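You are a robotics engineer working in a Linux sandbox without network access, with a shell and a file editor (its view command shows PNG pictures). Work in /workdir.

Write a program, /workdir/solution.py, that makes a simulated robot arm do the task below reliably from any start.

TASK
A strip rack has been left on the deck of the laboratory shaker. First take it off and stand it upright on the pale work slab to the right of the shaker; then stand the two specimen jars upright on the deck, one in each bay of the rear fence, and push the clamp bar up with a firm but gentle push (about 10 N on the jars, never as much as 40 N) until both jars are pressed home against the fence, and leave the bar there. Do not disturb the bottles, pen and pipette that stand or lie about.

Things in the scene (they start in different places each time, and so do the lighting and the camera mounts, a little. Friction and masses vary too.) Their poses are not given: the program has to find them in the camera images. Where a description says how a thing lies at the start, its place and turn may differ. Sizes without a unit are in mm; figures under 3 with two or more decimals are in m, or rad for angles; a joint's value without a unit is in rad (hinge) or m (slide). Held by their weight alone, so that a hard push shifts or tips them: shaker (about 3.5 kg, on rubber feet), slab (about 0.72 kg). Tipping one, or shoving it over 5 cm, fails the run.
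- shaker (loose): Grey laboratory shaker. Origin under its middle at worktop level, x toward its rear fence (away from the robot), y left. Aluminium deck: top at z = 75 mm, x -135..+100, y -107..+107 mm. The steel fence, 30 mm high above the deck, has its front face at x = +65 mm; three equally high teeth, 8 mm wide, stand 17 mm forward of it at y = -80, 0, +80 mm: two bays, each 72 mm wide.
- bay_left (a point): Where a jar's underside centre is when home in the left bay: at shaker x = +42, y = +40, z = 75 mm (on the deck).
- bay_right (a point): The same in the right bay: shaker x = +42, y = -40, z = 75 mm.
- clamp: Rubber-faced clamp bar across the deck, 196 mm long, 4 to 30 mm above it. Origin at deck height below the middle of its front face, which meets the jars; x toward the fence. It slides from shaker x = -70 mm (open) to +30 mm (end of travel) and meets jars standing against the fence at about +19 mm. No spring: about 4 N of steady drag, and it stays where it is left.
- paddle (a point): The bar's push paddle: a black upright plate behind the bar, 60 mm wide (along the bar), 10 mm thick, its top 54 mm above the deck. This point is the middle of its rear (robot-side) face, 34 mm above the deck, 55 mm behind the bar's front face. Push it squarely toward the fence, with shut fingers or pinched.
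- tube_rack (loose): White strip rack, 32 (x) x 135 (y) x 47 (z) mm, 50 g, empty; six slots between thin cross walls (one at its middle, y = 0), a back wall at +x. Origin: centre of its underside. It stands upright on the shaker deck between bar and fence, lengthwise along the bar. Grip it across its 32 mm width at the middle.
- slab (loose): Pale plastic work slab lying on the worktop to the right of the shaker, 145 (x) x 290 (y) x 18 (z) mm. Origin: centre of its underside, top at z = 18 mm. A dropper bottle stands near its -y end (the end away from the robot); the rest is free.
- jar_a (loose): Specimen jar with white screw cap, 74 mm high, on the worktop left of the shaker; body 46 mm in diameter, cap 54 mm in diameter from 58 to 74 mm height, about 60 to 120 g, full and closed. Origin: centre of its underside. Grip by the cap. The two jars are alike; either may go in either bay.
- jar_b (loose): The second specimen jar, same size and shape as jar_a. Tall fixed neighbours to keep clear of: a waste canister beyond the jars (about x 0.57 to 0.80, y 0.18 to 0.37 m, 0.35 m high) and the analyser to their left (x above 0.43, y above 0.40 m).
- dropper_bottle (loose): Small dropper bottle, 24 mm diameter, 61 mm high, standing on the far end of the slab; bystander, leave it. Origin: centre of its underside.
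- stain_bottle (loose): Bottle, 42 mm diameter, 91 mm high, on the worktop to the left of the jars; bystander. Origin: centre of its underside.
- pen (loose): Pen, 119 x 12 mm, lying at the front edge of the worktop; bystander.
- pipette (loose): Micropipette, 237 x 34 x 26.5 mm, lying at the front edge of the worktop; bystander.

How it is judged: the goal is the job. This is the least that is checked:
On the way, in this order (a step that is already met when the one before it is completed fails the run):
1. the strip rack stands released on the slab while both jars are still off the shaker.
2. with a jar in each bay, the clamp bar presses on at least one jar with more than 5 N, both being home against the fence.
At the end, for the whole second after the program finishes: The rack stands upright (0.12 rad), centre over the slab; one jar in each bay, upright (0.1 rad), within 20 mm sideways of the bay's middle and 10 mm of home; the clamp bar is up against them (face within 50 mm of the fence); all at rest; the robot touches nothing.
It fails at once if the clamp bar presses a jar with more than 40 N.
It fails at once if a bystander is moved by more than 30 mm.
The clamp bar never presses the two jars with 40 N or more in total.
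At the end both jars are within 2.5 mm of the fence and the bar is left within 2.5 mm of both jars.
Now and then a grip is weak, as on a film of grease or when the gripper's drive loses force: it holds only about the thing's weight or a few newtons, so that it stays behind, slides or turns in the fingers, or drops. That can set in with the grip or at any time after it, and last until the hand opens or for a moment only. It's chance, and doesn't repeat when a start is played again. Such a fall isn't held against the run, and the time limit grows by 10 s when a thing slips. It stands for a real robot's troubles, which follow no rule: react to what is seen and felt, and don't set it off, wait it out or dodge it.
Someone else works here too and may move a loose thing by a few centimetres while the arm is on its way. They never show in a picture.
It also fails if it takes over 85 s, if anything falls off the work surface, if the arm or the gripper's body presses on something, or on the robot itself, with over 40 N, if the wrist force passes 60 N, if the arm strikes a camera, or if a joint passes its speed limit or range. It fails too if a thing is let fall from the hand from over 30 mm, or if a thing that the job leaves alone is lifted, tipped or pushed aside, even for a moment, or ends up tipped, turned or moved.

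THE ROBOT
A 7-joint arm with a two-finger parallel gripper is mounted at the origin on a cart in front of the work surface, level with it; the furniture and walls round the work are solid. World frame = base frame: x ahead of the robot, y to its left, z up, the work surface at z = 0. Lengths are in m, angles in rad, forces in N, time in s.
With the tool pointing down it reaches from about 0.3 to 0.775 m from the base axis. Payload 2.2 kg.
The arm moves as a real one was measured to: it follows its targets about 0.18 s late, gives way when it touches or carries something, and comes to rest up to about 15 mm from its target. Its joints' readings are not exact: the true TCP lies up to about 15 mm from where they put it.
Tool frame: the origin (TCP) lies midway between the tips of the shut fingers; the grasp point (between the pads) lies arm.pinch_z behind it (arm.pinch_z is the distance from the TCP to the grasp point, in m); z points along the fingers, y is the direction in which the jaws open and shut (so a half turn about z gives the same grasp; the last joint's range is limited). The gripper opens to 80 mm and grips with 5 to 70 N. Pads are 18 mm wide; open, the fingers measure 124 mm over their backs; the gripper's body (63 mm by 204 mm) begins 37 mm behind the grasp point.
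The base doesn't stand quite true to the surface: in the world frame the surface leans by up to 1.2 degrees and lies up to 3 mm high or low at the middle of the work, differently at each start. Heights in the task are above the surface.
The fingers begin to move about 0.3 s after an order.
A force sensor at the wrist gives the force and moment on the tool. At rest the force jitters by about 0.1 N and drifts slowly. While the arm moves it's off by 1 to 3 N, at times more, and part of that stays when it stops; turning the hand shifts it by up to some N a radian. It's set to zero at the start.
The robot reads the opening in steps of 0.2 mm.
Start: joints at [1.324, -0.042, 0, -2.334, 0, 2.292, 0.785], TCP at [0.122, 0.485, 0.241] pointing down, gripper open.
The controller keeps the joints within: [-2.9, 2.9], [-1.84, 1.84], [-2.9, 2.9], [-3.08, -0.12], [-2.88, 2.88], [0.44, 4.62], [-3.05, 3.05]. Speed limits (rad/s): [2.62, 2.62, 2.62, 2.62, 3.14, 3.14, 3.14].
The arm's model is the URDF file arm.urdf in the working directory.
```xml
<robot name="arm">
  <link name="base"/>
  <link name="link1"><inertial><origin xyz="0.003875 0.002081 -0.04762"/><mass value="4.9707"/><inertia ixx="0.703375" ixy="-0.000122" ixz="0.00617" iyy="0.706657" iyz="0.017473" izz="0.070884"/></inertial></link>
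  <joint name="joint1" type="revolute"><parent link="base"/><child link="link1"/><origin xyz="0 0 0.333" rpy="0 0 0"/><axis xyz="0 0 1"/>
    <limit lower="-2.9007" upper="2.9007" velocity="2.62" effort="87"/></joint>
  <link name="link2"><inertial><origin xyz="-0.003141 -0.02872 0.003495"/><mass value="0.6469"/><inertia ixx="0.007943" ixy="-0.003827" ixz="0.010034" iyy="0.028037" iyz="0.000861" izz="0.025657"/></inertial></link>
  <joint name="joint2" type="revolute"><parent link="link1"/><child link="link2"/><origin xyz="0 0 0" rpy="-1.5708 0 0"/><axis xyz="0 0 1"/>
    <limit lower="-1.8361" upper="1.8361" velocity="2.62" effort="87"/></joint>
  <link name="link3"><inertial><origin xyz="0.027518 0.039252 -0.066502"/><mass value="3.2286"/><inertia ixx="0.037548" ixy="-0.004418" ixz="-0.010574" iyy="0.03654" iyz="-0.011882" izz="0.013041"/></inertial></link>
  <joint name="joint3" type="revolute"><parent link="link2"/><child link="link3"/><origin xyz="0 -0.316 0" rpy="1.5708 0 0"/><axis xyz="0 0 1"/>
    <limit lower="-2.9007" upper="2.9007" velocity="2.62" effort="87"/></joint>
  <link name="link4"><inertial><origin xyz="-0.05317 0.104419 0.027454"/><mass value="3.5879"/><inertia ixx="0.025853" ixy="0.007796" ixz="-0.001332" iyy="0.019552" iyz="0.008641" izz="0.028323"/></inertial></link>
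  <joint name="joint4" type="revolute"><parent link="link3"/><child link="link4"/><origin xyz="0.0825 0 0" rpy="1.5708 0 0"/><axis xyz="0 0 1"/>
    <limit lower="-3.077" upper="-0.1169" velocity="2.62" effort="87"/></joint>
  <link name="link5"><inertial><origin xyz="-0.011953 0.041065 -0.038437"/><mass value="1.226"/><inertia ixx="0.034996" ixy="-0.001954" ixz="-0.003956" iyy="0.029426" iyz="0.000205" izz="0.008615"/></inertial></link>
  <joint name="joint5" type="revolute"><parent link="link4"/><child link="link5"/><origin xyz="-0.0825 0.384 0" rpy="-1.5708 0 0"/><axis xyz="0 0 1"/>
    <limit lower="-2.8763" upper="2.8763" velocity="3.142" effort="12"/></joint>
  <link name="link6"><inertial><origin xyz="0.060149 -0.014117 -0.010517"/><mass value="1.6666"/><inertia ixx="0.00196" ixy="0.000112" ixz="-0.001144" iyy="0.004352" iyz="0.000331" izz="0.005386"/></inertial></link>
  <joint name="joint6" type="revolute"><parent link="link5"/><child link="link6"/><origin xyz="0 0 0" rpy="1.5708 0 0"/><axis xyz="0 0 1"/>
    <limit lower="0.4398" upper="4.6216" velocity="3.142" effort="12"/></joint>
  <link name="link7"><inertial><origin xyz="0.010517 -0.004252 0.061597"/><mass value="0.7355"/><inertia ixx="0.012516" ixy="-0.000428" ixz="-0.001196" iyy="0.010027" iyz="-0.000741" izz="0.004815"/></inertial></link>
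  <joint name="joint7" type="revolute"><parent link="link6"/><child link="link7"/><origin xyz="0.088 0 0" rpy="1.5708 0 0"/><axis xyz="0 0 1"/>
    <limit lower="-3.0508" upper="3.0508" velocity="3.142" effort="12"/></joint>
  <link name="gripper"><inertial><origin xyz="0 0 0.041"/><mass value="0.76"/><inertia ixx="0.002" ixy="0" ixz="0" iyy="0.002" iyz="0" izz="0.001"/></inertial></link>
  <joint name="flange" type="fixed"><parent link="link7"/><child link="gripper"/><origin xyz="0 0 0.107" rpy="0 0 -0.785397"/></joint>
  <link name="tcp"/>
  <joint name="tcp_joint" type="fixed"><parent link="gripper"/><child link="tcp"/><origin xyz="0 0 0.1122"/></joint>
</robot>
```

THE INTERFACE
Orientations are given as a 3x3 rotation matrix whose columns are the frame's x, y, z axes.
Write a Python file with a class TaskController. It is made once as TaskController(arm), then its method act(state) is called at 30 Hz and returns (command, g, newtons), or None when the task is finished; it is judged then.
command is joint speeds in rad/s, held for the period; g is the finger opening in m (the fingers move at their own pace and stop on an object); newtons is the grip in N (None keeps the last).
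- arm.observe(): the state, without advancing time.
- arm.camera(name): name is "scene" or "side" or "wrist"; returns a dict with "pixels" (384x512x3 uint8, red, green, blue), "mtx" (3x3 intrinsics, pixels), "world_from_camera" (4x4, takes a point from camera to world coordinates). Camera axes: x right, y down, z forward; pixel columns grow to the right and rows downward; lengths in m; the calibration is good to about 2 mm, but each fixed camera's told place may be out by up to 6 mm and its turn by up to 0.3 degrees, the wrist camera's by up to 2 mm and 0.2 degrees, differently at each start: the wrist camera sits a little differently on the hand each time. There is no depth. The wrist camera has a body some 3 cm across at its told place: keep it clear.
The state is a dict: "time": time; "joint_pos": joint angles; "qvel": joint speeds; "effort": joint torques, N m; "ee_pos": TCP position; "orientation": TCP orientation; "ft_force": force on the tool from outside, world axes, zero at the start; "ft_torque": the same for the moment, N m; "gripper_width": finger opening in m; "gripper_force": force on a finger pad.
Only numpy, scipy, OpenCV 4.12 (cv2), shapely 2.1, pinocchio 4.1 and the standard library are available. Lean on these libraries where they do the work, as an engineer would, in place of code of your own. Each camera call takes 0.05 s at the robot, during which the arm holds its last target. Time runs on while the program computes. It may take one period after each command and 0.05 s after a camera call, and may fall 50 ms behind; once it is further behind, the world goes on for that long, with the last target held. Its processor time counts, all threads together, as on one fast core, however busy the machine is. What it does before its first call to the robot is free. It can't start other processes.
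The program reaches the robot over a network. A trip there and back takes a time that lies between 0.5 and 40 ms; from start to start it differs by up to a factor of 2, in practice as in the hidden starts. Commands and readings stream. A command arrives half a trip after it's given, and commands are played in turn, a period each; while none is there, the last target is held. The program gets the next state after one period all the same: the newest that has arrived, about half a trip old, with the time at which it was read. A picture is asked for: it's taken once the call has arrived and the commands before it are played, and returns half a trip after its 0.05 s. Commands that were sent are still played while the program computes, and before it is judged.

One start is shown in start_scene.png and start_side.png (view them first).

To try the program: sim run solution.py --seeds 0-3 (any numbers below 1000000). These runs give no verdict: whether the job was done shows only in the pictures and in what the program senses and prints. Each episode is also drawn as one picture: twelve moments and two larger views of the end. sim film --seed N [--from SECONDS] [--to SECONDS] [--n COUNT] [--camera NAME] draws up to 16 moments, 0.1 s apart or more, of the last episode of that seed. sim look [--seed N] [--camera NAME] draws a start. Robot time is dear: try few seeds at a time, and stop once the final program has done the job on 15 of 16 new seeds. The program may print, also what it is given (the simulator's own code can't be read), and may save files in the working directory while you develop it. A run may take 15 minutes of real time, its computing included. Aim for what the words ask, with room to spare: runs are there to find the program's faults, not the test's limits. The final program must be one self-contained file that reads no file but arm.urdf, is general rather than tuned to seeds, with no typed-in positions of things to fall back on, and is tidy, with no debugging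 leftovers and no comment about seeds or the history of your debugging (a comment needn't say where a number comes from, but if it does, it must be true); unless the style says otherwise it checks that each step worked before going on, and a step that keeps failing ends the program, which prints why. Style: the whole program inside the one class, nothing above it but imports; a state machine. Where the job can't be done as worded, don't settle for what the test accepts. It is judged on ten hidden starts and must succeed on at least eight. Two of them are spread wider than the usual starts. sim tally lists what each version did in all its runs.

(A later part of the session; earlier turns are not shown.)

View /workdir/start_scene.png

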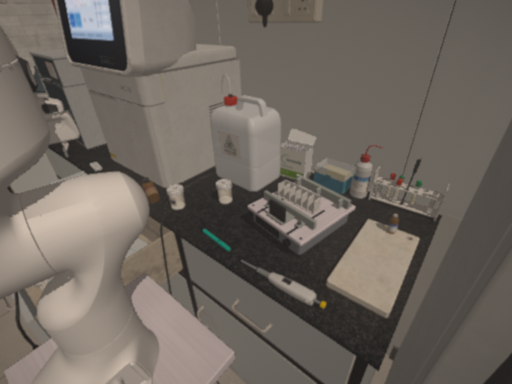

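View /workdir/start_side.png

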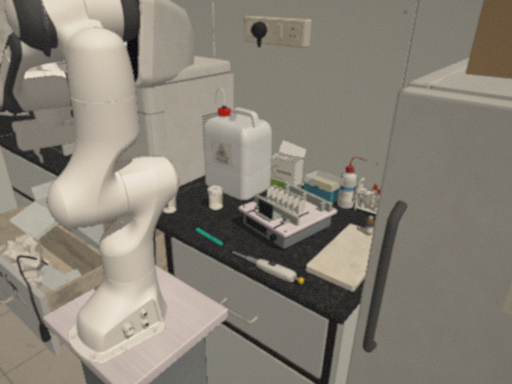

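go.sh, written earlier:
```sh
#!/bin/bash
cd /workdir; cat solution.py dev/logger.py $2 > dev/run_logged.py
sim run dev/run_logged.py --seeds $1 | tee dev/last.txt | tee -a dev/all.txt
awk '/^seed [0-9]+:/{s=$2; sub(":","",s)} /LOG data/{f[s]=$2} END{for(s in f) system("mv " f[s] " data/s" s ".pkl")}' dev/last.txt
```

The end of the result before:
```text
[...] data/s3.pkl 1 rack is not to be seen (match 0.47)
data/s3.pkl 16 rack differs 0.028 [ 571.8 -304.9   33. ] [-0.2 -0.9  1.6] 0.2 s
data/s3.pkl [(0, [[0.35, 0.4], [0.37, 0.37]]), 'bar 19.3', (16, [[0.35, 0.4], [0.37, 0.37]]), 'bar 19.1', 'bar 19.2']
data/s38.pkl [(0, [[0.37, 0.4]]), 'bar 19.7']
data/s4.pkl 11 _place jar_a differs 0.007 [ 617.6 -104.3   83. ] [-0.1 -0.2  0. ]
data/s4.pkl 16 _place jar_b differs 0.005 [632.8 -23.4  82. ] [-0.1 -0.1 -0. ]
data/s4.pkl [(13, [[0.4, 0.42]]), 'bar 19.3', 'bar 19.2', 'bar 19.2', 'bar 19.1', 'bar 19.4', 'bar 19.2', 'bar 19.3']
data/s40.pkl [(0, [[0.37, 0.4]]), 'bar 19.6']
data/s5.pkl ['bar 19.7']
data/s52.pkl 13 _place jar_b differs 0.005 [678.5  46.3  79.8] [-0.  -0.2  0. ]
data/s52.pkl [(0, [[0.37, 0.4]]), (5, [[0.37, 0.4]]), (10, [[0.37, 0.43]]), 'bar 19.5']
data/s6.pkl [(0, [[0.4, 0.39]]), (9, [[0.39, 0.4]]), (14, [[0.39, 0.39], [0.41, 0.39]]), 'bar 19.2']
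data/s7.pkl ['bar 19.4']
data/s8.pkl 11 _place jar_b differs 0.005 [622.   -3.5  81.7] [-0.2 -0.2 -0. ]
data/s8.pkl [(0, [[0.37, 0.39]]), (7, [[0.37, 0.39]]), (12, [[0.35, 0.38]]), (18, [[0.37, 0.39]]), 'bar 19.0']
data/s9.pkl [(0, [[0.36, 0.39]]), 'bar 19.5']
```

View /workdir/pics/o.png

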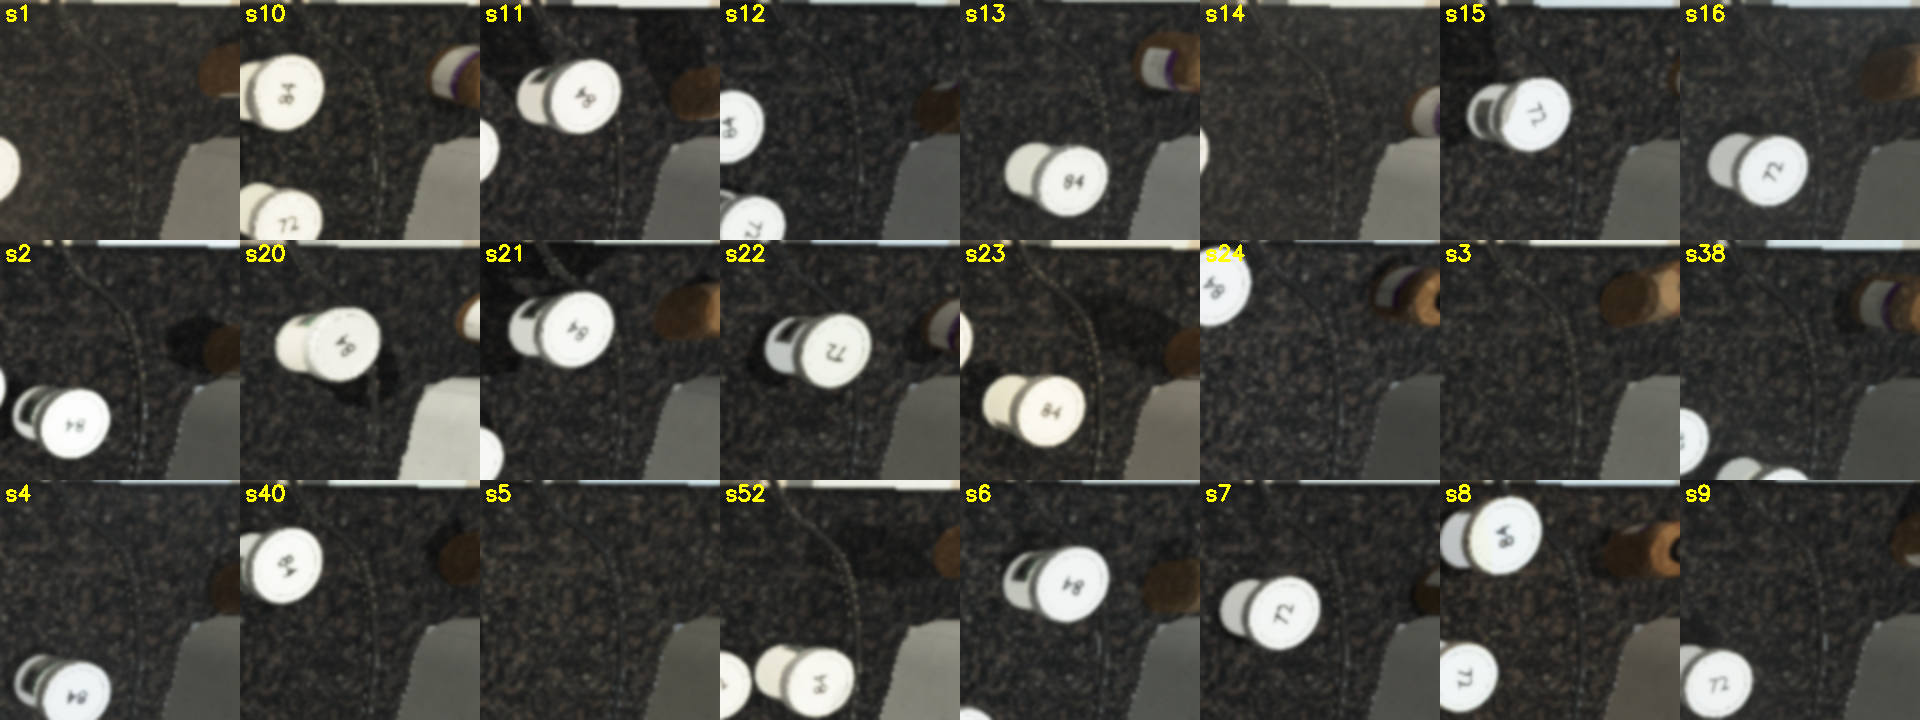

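```bash
cd /workdir && wc solution.py && sed -n 1,420p solution.py
```

```bash
cd /workdir && sed -n 421,860p solution.py
```

```bash
cd /workdir && sed -n '861,$p' solution.py; cat dev/t6.py; cat dev/go.sh
```

```text
 1039  6414 57354 solution.py
from collections import Counter, deque
from itertools import product
from operator import itemgetter
from types import SimpleNamespace

import cv2
import numpy as np
import pinocchio as pin
from scipy.interpolate import make_interp_spline
from scipy.ndimage import convolve1d, maximum_filter1d
from scipy.spatial.transform import Rotation


class TaskController:
    """Moves the rack from the shaker to the slab, stands the jars in the bays and clamps them.

    A state machine: each state is a generator that yields one joint command per period and returns
    the next state. A failed check raises RuntimeError, which leads through `_recover` to a new survey.

    Things are found by fitting the edges of simple solid models to wrist pictures, and are found
    again from close by before they are touched. A hand pose is (x, y, z, yaw, tilt): yaw is the
    heading of the hand's camera side, tilt swings the fingertips toward that side.
    """

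    PERIOD = 1 / 30
    MAX_FAILURES = 5
    JARS = ("jar_a", "jar_b")
    ITEMS = ("rack", *JARS)
    UP = np.array([0, 0, 1.0])
    ANY_YAW = np.radians(np.arange(-130, 261, 10))

    # Sizes and places in the things' own frames, m.
    DECK_TOP, SLAB_TOP = 0.075, 0.018
    BAY_X, BAY_YS = 0.042, (-0.040, 0.040)
    FENCE_GAP = 0.007
    BAR_HOME, PADDLE_X = 0.019, -0.055
    PAD_HALF_WIDTH, WIDE_OPEN = 0.009, 0.080

    # Forces, N.
    GRIP, TOUCH, KNOCK = 35.0, 3.0, 12.0
    BAR_DRAG, CLAMP_PUSH = 4.0, 11.8

    # The arm as joint springs plus a spring at the flange, with dampers and dry friction.
    JOINT_SPRING = np.array([40, 30, 50, 25, 35, 25, 10.0])
    JOINT_DAMPER = np.array([4, 6, 5, 5, 3, 2, 1.0])
    FLANGE_SPRING = np.repeat([400, 15.0], 3)
    FLANGE_DAMPER = np.repeat([37, 2.0], 3)
    ROTOR_INERTIA = np.array([0.15, 0.2, 0.15, 0.1, 0.08, 0.08, 0.04])
    FRICTION = np.array([0.68, 0.93, 0.6, 0.92, 0.45, 0.4, 0.4])
    LAG_PERIODS = 3
    TOP_SPEED = np.array([1.3, 1.3, 0.8, 1.5, 1.2, 1.5, 2.45])

    # Vision. A slack is how far a fit may stray along and about x, y, z: world axes, or the hand's if held.
    OVERVIEW = np.array([0.44, 0.0, 0.55, np.pi, 0.0])
    OVERVIEW_ERROR = (-0.007, 0.015, 0.0)  # how much the joint readings displace things between there and close by
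    DARK, WORKTOP_SHADE = 40.0, 0.12
    SLACK_STANDING = (0.03, 0.03, 0.006, 0.008, 0.008, 0.05)
    SLACK_HELD = (0.003, 0.0005, 0.003, 0.002, 0.02, 0.005)
    SLACK_SEATED = (0.03, 0.03, 1e-5, 1e-5, 1e-5, 1e-5)
    FOUND, SURE = 0.5, 0.72

    def __init__(self, arm):
        cv2.setNumThreads(1)
        self.arm = arm
        self.model = pin.buildModelFromUrdf("arm.urdf")
        self.data = self.model.createData()
        self.tcp, self.flange = self.model.getFrameId("tcp"), self.model.getFrameId("gripper")
        self.lowest, self.highest = self.model.lowerPositionLimit + 0.04, self.model.upperPositionLimit - 0.04
        self.shapes = self._make_shapes()
        self.furniture = [self._box((604, 800), (156, 370), (0, 282)),      # waste canister
                          self._box((604, 800), (200, 330), (0, 350)),      # its handle and cap
                          self._box((420, 1000), (418, 1000), (0, 900)),    # analyser
                          self._box((200, 1000), (-1000, -430), (0, 900)),  # cabinet right of the worktop
                          self._box((785, 1000), (-430, 156), (0, 150)),    # supplies along the back
                          self._box((825, 1000), (-430, 156), (0, 300)),
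                          self._cylinder(130, (0, 420))]                    # the arm's own base
        self.poses, self.bottles, self.bumps = {}, [], []
        self.state = self.view = self.camera_mount = None
        self.hand = self.joints = self.trail = self.plan = self.sent = None
        self.hindered = self.poor_surveys = 0
        self.load, self.sliding = np.zeros(7), np.zeros(7)
        self.opening, self.drag = self.WIDE_OPEN, self.BAR_DRAG
        self.item = self.bay = self.grip = None
        self.machine = self._run()

    def act(self, state):
        self.state = state
        speeds = next(self.machine, None)
        return None if speeds is None else (speeds, self.opening, self.GRIP)

    def _run(self):
        self.joints = np.array(self.state["joint_pos"])
        self.sent = self.joints.copy()
        self.hand = np.r_[self.state["ee_pos"], self._heading(self._measured_hand()), 0.0]
        self.plan = deque([self.joints] * self.LAG_PERIODS, maxlen=self.LAG_PERIODS)
        self.trail = deque([self.hand] * self.LAG_PERIODS, maxlen=60)
        step, failures = self._survey, Counter()
        while step:
            name, giving_up = step.__name__.strip("_"), max(failures.values(), default=0) >= self.MAX_FAILURES
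            try:
                step = yield from step()
            except RuntimeError as fault:
                self._say(f"{name} failed: {fault}")
                failures[name, self.item] += 1
                step = self._recover
            if giving_up:
                self._say(f"giving up: {failures.most_common(1)[0][0][0]} keeps failing, for the reasons above")
                return

    def _say(self, text):
        print(f"{self.state['time']:5.1f} s  {text}")

    @staticmethod
    def _require(condition, fault):
        if not condition:
            raise RuntimeError(fault)

    # ------------------------------------------------------------------ states

    def _survey(self):
        """Look over the whole worktop and find everything afresh."""
        aside = (0, -1, 1)[self.poor_surveys % 3]
        self.poor_surveys += 1
        yield from self._travel(self.OVERVIEW + (0.03 * aside, 0.04 * aside, 0, -0.15 * abs(aside), 0))
        yield from self._look()
        self.poses = {}
        ahead = self._back_project(np.array(self.view.grey.shape[::-1]) / 2, 0.0)
        self._accept("shaker", [self._search("shaker", [self._frame(ahead)], 0.15, 0.7)])
        self._locate_clamp()
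        to_the_right = self.poses["shaker"].translation * (1, 1, 0) + (-0.04, -0.24, 0)
        self._accept("slab", [self._search("slab", [self._frame(to_the_right, np.pi / 2)], 0.18, 0.6)])
        self._locate_rack()
        for jar in self.JARS:
            self._locate_jar(jar)
        self._locate_bottles()
        self.poses = {name: self._frame(self.OVERVIEW_ERROR) * pose for name, pose in self.poses.items()}
        self.poor_surveys = 0
        return self._choose

    def _choose(self):
        """Take up the first part of the job that is not done yet."""
        yield from ()
        shaker = self.poses["shaker"]
        waiting = [jar for jar in self.JARS if self._bay_of(jar) is None]
        if not self._rack_on_slab():
            self.item = "rack"
        elif waiting:
            self.item = min(waiting, key=lambda jar: np.linalg.norm(shaker.actInv(self.poses[jar].translation)[:2]))
            self.bay = next(y for y in self.BAY_YS if y not in map(self._bay_of, self.JARS))
        else:
            self.item = "clamp"
            return self._inspect
        return self._approach

    def _approach(self):
        """Hover over the item until it is seen right below the fingers."""
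        self.opening = self._clear_opening()
        for _ in range(4):
            before = self._grasp_pose()
            yield from self._travel(self._hovering(before))
            yield from self._look()
            if self.item == "rack":
                self._locate_again("shaker")
            self._locate_again(self.item)
            self._locate_neighbours()
            change = self._grasp_pose() - before
            if np.linalg.norm(change[:3]) < 0.028 and abs(change[3]) < 0.3:
                return self._grasp
        raise RuntimeError(f"{self.item} is somewhere else at every look")

    def _grasp(self):
        """Lower the fingers round the item and shut them."""
        goal, width = self._grasp_pose(), 0.032 if self.item == "rack" else 0.054
        yield from self._move(self._raised(goal, 0.035))
        yield from self._settle(0.003)
        blocked = yield from self._move(goal, speed=0.1, until=self._force_watch(self.UP, 7.0))
        self._require(not blocked, f"the fingers met something beside {self.item}")
        yield from self._settle(0.002)
        yield from self._set_fingers(0.0)
        found = self.state["gripper_width"]
        self._require(abs(found - width) < 0.004, f"the fingers shut to {1000 * found:.0f} mm on {self.item}")
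        offset = self._measured_hand().actInv(self.poses[self.item])
        offset.translation[1] = 0.0
        self.grip = SimpleNamespace(width=found, offset=offset, origin=goal, returning=False)
        return self._lift

    def _lift(self):
        """Lift the item clear and see that it came along."""
        yield from self._move(self._raised(self.hand, 0.016))
        yield from self._look()
        slide, turn = self._locate_held()
        self._require(slide < 0.007 and turn < 0.12, f"{self.item} slid in the fingers")
        return self._carry

    def _carry(self):
        """Bring the item over its place, and check that the place is still where it was."""
        yield from self._travel(self._raised(self._place_pose(), 0.04))
        yield from self._look()
        self._locate_held()
        self._locate_again("slab" if self.item == "rack" else "shaker")
        goal = self._place_pose()
        if np.linalg.norm((goal - self.hand) * (1, 1, 0, 0.1, 0.1)) > 0.003:
            yield from self._travel(self._raised(goal, 0.04))
        return self._place

    def _place(self):
        """Set the item down, let go, and see that it stands where it should."""
        yield from self._set_down(self._place_pose())
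        yield from self._move(self._hovering(self.hand))
        self.opening = self.WIDE_OPEN
        yield from self._look()
        self._locate_again("slab" if self.item == "rack" else "shaker")
        self._locate_again(self.item)
        placed = self._rack_on_slab() if self.item == "rack" else self._bay_of(self.item) == self.bay
        self._require(placed, f"{self.item} does not stand in its place")
        self._say(f"{self.item} placed")
        return self._choose

    def _inspect(self):
        """See that both bays are filled before the bar is moved."""
        yield from self._view_deck()
        return self._push if self._bays_filled() else self._choose

    def _push(self):
        """Slide the bar up with shut fingers and press it on the jars."""
        forward, bar = self.poses["shaker"].rotation[:, 0], self._bar_x()
        behind = self._push_pose(bar - 0.016)
        self.opening = 0.0
        yield from self._travel(self._raised(behind, 0.045))
        blocked = yield from self._move(behind, speed=0.12, until=self._force_watch(self.UP, 7.0))
        self._require(not blocked, "the fingers met something behind the paddle")
        yield from self._settle(0.003)
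        self._require(self.state["gripper_width"] < 0.01, "the fingers did not shut")

        rest, felt = np.array(self.state["ft_force"]), []

        def exceeds(newtons):
            felt.append((rest - self.state["ft_force"]) @ forward)
            return np.mean(felt[-3:]) > newtons

        if bar < -0.02:
            blocked = yield from self._move(self._push_pose(0.0), speed=0.09, until=lambda: exceeds(13.0))
            self._require(not blocked, "the bar is blocked")
            yield from self._creep(forward, 0.006, lambda: exceeds(13.0))
            self.drag = np.clip(np.median(felt[-10:]), 3.0, 5.5)
        yield from self._creep(forward, 0.05, lambda: exceeds(self.drag + 4.0))
        wanted, push = self.drag + self.CLAMP_PUSH, 0.0
        for _ in range(75):
            if exceeds(wanted + 4.0) or min(felt[-12:]) > wanted - 0.8:
                break
            push = min(push + 3.0 * (wanted - felt[-1]) * self.PERIOD, wanted)
            yield self._servo(forward, push)
        pressed = np.mean(felt[-5:]) - self.drag
        for easing in np.linspace(push, 0, 8):
            yield self._servo(forward, easing)
        yield from self._move(self.hand - np.r_[0.022 * forward, 0, 0], soft=forward)
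        self.poses["clamp"] = self.poses["shaker"] * self._frame((self.BAR_HOME, 0, self.DECK_TOP))
        self._require(pressed > self.CLAMP_PUSH - 1.0, f"the bar pressed with only {pressed:.1f} N")
        self._say(f"bar pressed with {pressed:.1f} N beyond its drag of {self.drag:.1f} N")
        return self._confirm

    def _confirm(self):
        """See that the bar is home, which leaves the upright jars no room but against the fence."""
        yield from self._view_deck()
        gap = 1000 * (self.BAR_HOME - self._bar_x())
        self._require(self._bays_filled(), "a jar has left its bay")
        self._require(abs(gap) < 2.0, f"the bar is {gap:.1f} mm short of home")
        self._say(f"done: both jars stand in their bays, the bar is {abs(gap):.1f} mm from home")

    def _recover(self):
        """Back off from a knock or come to a stop, return whatever is still held, and rise."""
        lost_track = self.hindered or not self.grip or not self._grip_is_weak()
        if self.grip:
            self.grip.returning = True
        if self.hindered:
            behind = [hand for hand in self.trail if np.linalg.norm((hand - self.hand)[:3]) > 0.04]
            yield from self._move(behind[-1] if behind else self.trail[0])
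        else:
            yield from self._line(self.hand + 3.5 * (self.trail[-1] - self.trail[-2]), 1 - (1 - self._ramp(0.2)) ** 2)
        if self.grip:
            if np.linalg.norm((self.hand - self.grip.origin)[:2]) > 0.025:
                yield from self._travel(self._raised(self.grip.origin, 0.04))
            yield from self._set_down(self.grip.origin)
        elif self.item != "clamp":
            yield from self._set_fingers(self._clear_opening())
        if self.hand[2] < 0.16:
            yield from self._move(self._hovering(self.hand))
        self.opening = self.WIDE_OPEN
        return self._survey if lost_track else self._approach

    # ------------------------------------------------------------------ shared steps

    def _look(self):
        yield from self._settle(0.004)
        self._take_picture()

    def _view_deck(self):
        shaker, yaw = self.poses["shaker"], self._push_pose(0.0)[3]
        self.opening = self.WIDE_OPEN
        above = [np.r_[self._at(shaker, (-0.025, y, 0.25)), yaw, 0.0] for y in (0, -0.03, -0.06)]
        yield from self._travel(self._roomiest(above))
        yield from self._look()
        self._locate_again("shaker")
        self._locate_clamp()
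        for jar in self.JARS:
            self._locate_again(jar)

    def _set_down(self, goal):
        """Lower the held item until it is felt to land, at about this hand pose, then let go.

        A weak grip cannot pass on the landing force, so then the expected height has to do.
        """
        yield from self._move(self._raised(goal, 0.005), speed=0.1, until=self._force_watch(self.UP, 5.0))
        touched = self._force_watch(self.UP, self.TOUCH)
        landed = yield from self._creep(
            -self.UP, 0.035, lambda: touched() or (self._grip_is_weak() and self.state["ee_pos"][2] < goal[2] - 0.003))
        self._require(landed, f"{self.item} was not felt to land")
        self.poses[self.item] = self._measured_hand() * self.grip.offset
        self.opening, self.grip = self.grip.width + 0.02, None
        unloaded = self._raised(self.hand, self.state["ee_pos"][2] - self.hand[2])
        yield from self._line(unloaded, self._ramp(0.08), soft=-self.UP)
        yield from self._set_fingers(self.opening, soft=-self.UP)

    def _clear_opening(self):
        return 0.052 if self.item == "rack" else self.WIDE_OPEN

    def _grip_is_weak(self):
        return self.state["gripper_force"] < 0.6 * self.GRIP

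    def _set_fingers(self, opening, soft=None):
        """Order an opening and wait until the fingers have reached it or stopped on something."""
        self.opening = opening
        widths = []
        for _ in range(60):
            widths.append(self.state["gripper_width"])
            stopped = len(widths) > 14 and np.ptp(widths[-4:]) < 0.0003
            if stopped or abs(widths[-1] - opening) < 0.004:
                return
            yield self._servo(soft)

    # ------------------------------------------------------------------ where things are and go

    def _accept(self, name, fits, least=FOUND):
        """Take the best of some (score, pose) fits as a thing's pose."""
        score, pose = max(fits, key=itemgetter(0))
        self._require(score > least, f"{name} is not to be seen (match {score:.2f})")
        self.poses[name] = pose

    def _locate_rack(self):
        """Seek the rack on deck and slab, then where it may have fallen on the way between them.

        Its walls are barely a pixel wide from afar, so a poor match is left for the close look to judge.
        """
        shaker, slab = self.poses["shaker"], self.poses["slab"]

        def search(places):
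            guesses = [place * self._frame((0, 0, 0), yaw) for place in places for yaw in (0, np.pi)]
            return self._search("rack", guesses, 0.06, 0.4, tries=len(guesses))

        fits = [search([shaker * self._frame((0, 0, self.DECK_TOP)),
                        *(slab * self._frame((0, y, self.SLAB_TOP), np.pi / 2) for y in (-0.03, 0.07))])]
        if fits[0][0] < 0.6:
            fallen = ((-0.1, self.DECK_TOP, 0), (-0.19, 0, 0), (-0.16, 0.05, 0.45), (-0.15, 0.05, 0.75), (-0.13, 0.06, 1.05))
            fits.append(search([shaker * self._frame((0, y, z), roll=roll) for y, z, roll in fallen]))
        self._accept("rack", fits, least=0.38)

    def _locate_jar(self, jar):
        """Seek a jar on the left half of the worktop and on the deck, standing or else lying."""
        places = [self._frame((x, y, 0)) for x in (0.38, 0.52) for y in (0.06, 0.2, 0.34)]
        places += [self.poses["shaker"] * self._frame((-0.02, y, self.DECK_TOP)) for y in (-0.04, 0.04)]
        fits = [self._search(jar, places, 0.08, 0, tries=6)]
        if fits[0][0] < self.SURE:
            lying = self._frame((0, 0.037, 0.023), roll=1.5)
            guesses = [place * self._frame((0, 0, 0), yaw) * lying for place in places for yaw in np.arange(6) * np.pi / 3]
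            score, pose = self._search(jar, guesses, 0.08, 0.55, tries=10)
            if score > fits[0][0] + 0.05:
                fits += [(score, pose), self._refine(jar, self._end_for_end(jar, pose))]
        self._accept(jar, fits)

    def _end_for_end(self, name, pose):
        """The pose turned half round, which looks much the same for the rack or a lying jar."""
        if name == "rack":
            return pose * self._frame((0, 0, 0), np.pi)
        middle = self._at(pose, (0, 0, 0.037))
        return self._frame(middle, np.pi) * self._frame(-middle) * pose

    def _locate_again(self, name):
        """Find a thing where it was last seen, or some centimetres from there. What stands on it moves along."""
        last = self.poses[name]
        standing_jar = name in self.JARS and self._upright(name)
        if standing_jar:
            last = self._frame(last.translation)
        guesses = [self._frame((0, 0, rise)) * last for rise in (-0.007, 0.0, 0.007)]
        if name in self.ITEMS and not standing_jar:
            guesses.append(self._end_for_end(name, last))
        score, unmoved = self._refine(name, last)
        moved = self._search(name, guesses, 0.06, 0 if standing_jar else 0.25, tries=5)
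        self._accept(name, [(score + 0.02, unmoved), moved])
        if name not in self.ITEMS:
            for rider in {"clamp", *self.ITEMS} - {self.item if self.grip else None}:
                riding = last.actInv(self.poses[rider])
                if self._distance(riding.translation, self.shapes[name][0]) < 0.025:
                    self.poses[rider] = self.poses[name] * riding

    def _locate_clamp(self):
        shaker = self.poses["shaker"]
        guesses = [shaker * self._frame((x, 0, self.DECK_TOP)) for x in (-0.06, -0.02, 0.02)]
        self._accept("clamp", [self._search("clamp", guesses, 0.022, 0)])
        seated = shaker * self._frame((self._bar_x(), 0, self.DECK_TOP))
        self.poses["clamp"] = self._refine("clamp", seated, self.SLACK_SEATED)[1]

    def _locate_held(self):
        """Find the item between the fingers. Returns how far it has slid and turned there."""
        hand, before = self.view.hand, self.grip.offset
        score, pose = self._refine(self.item, hand * before, self.SLACK_HELD)
        for slide in (0.0, 0.007, 0.014):
            for turn in (0.0, -0.25, 0.25):
                if score < 0.75:
                    slip = self._frame((0, 0, slide), pitch=turn)
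                    other_score, other = self._refine(self.item, hand * slip * before, self.SLACK_HELD)
```

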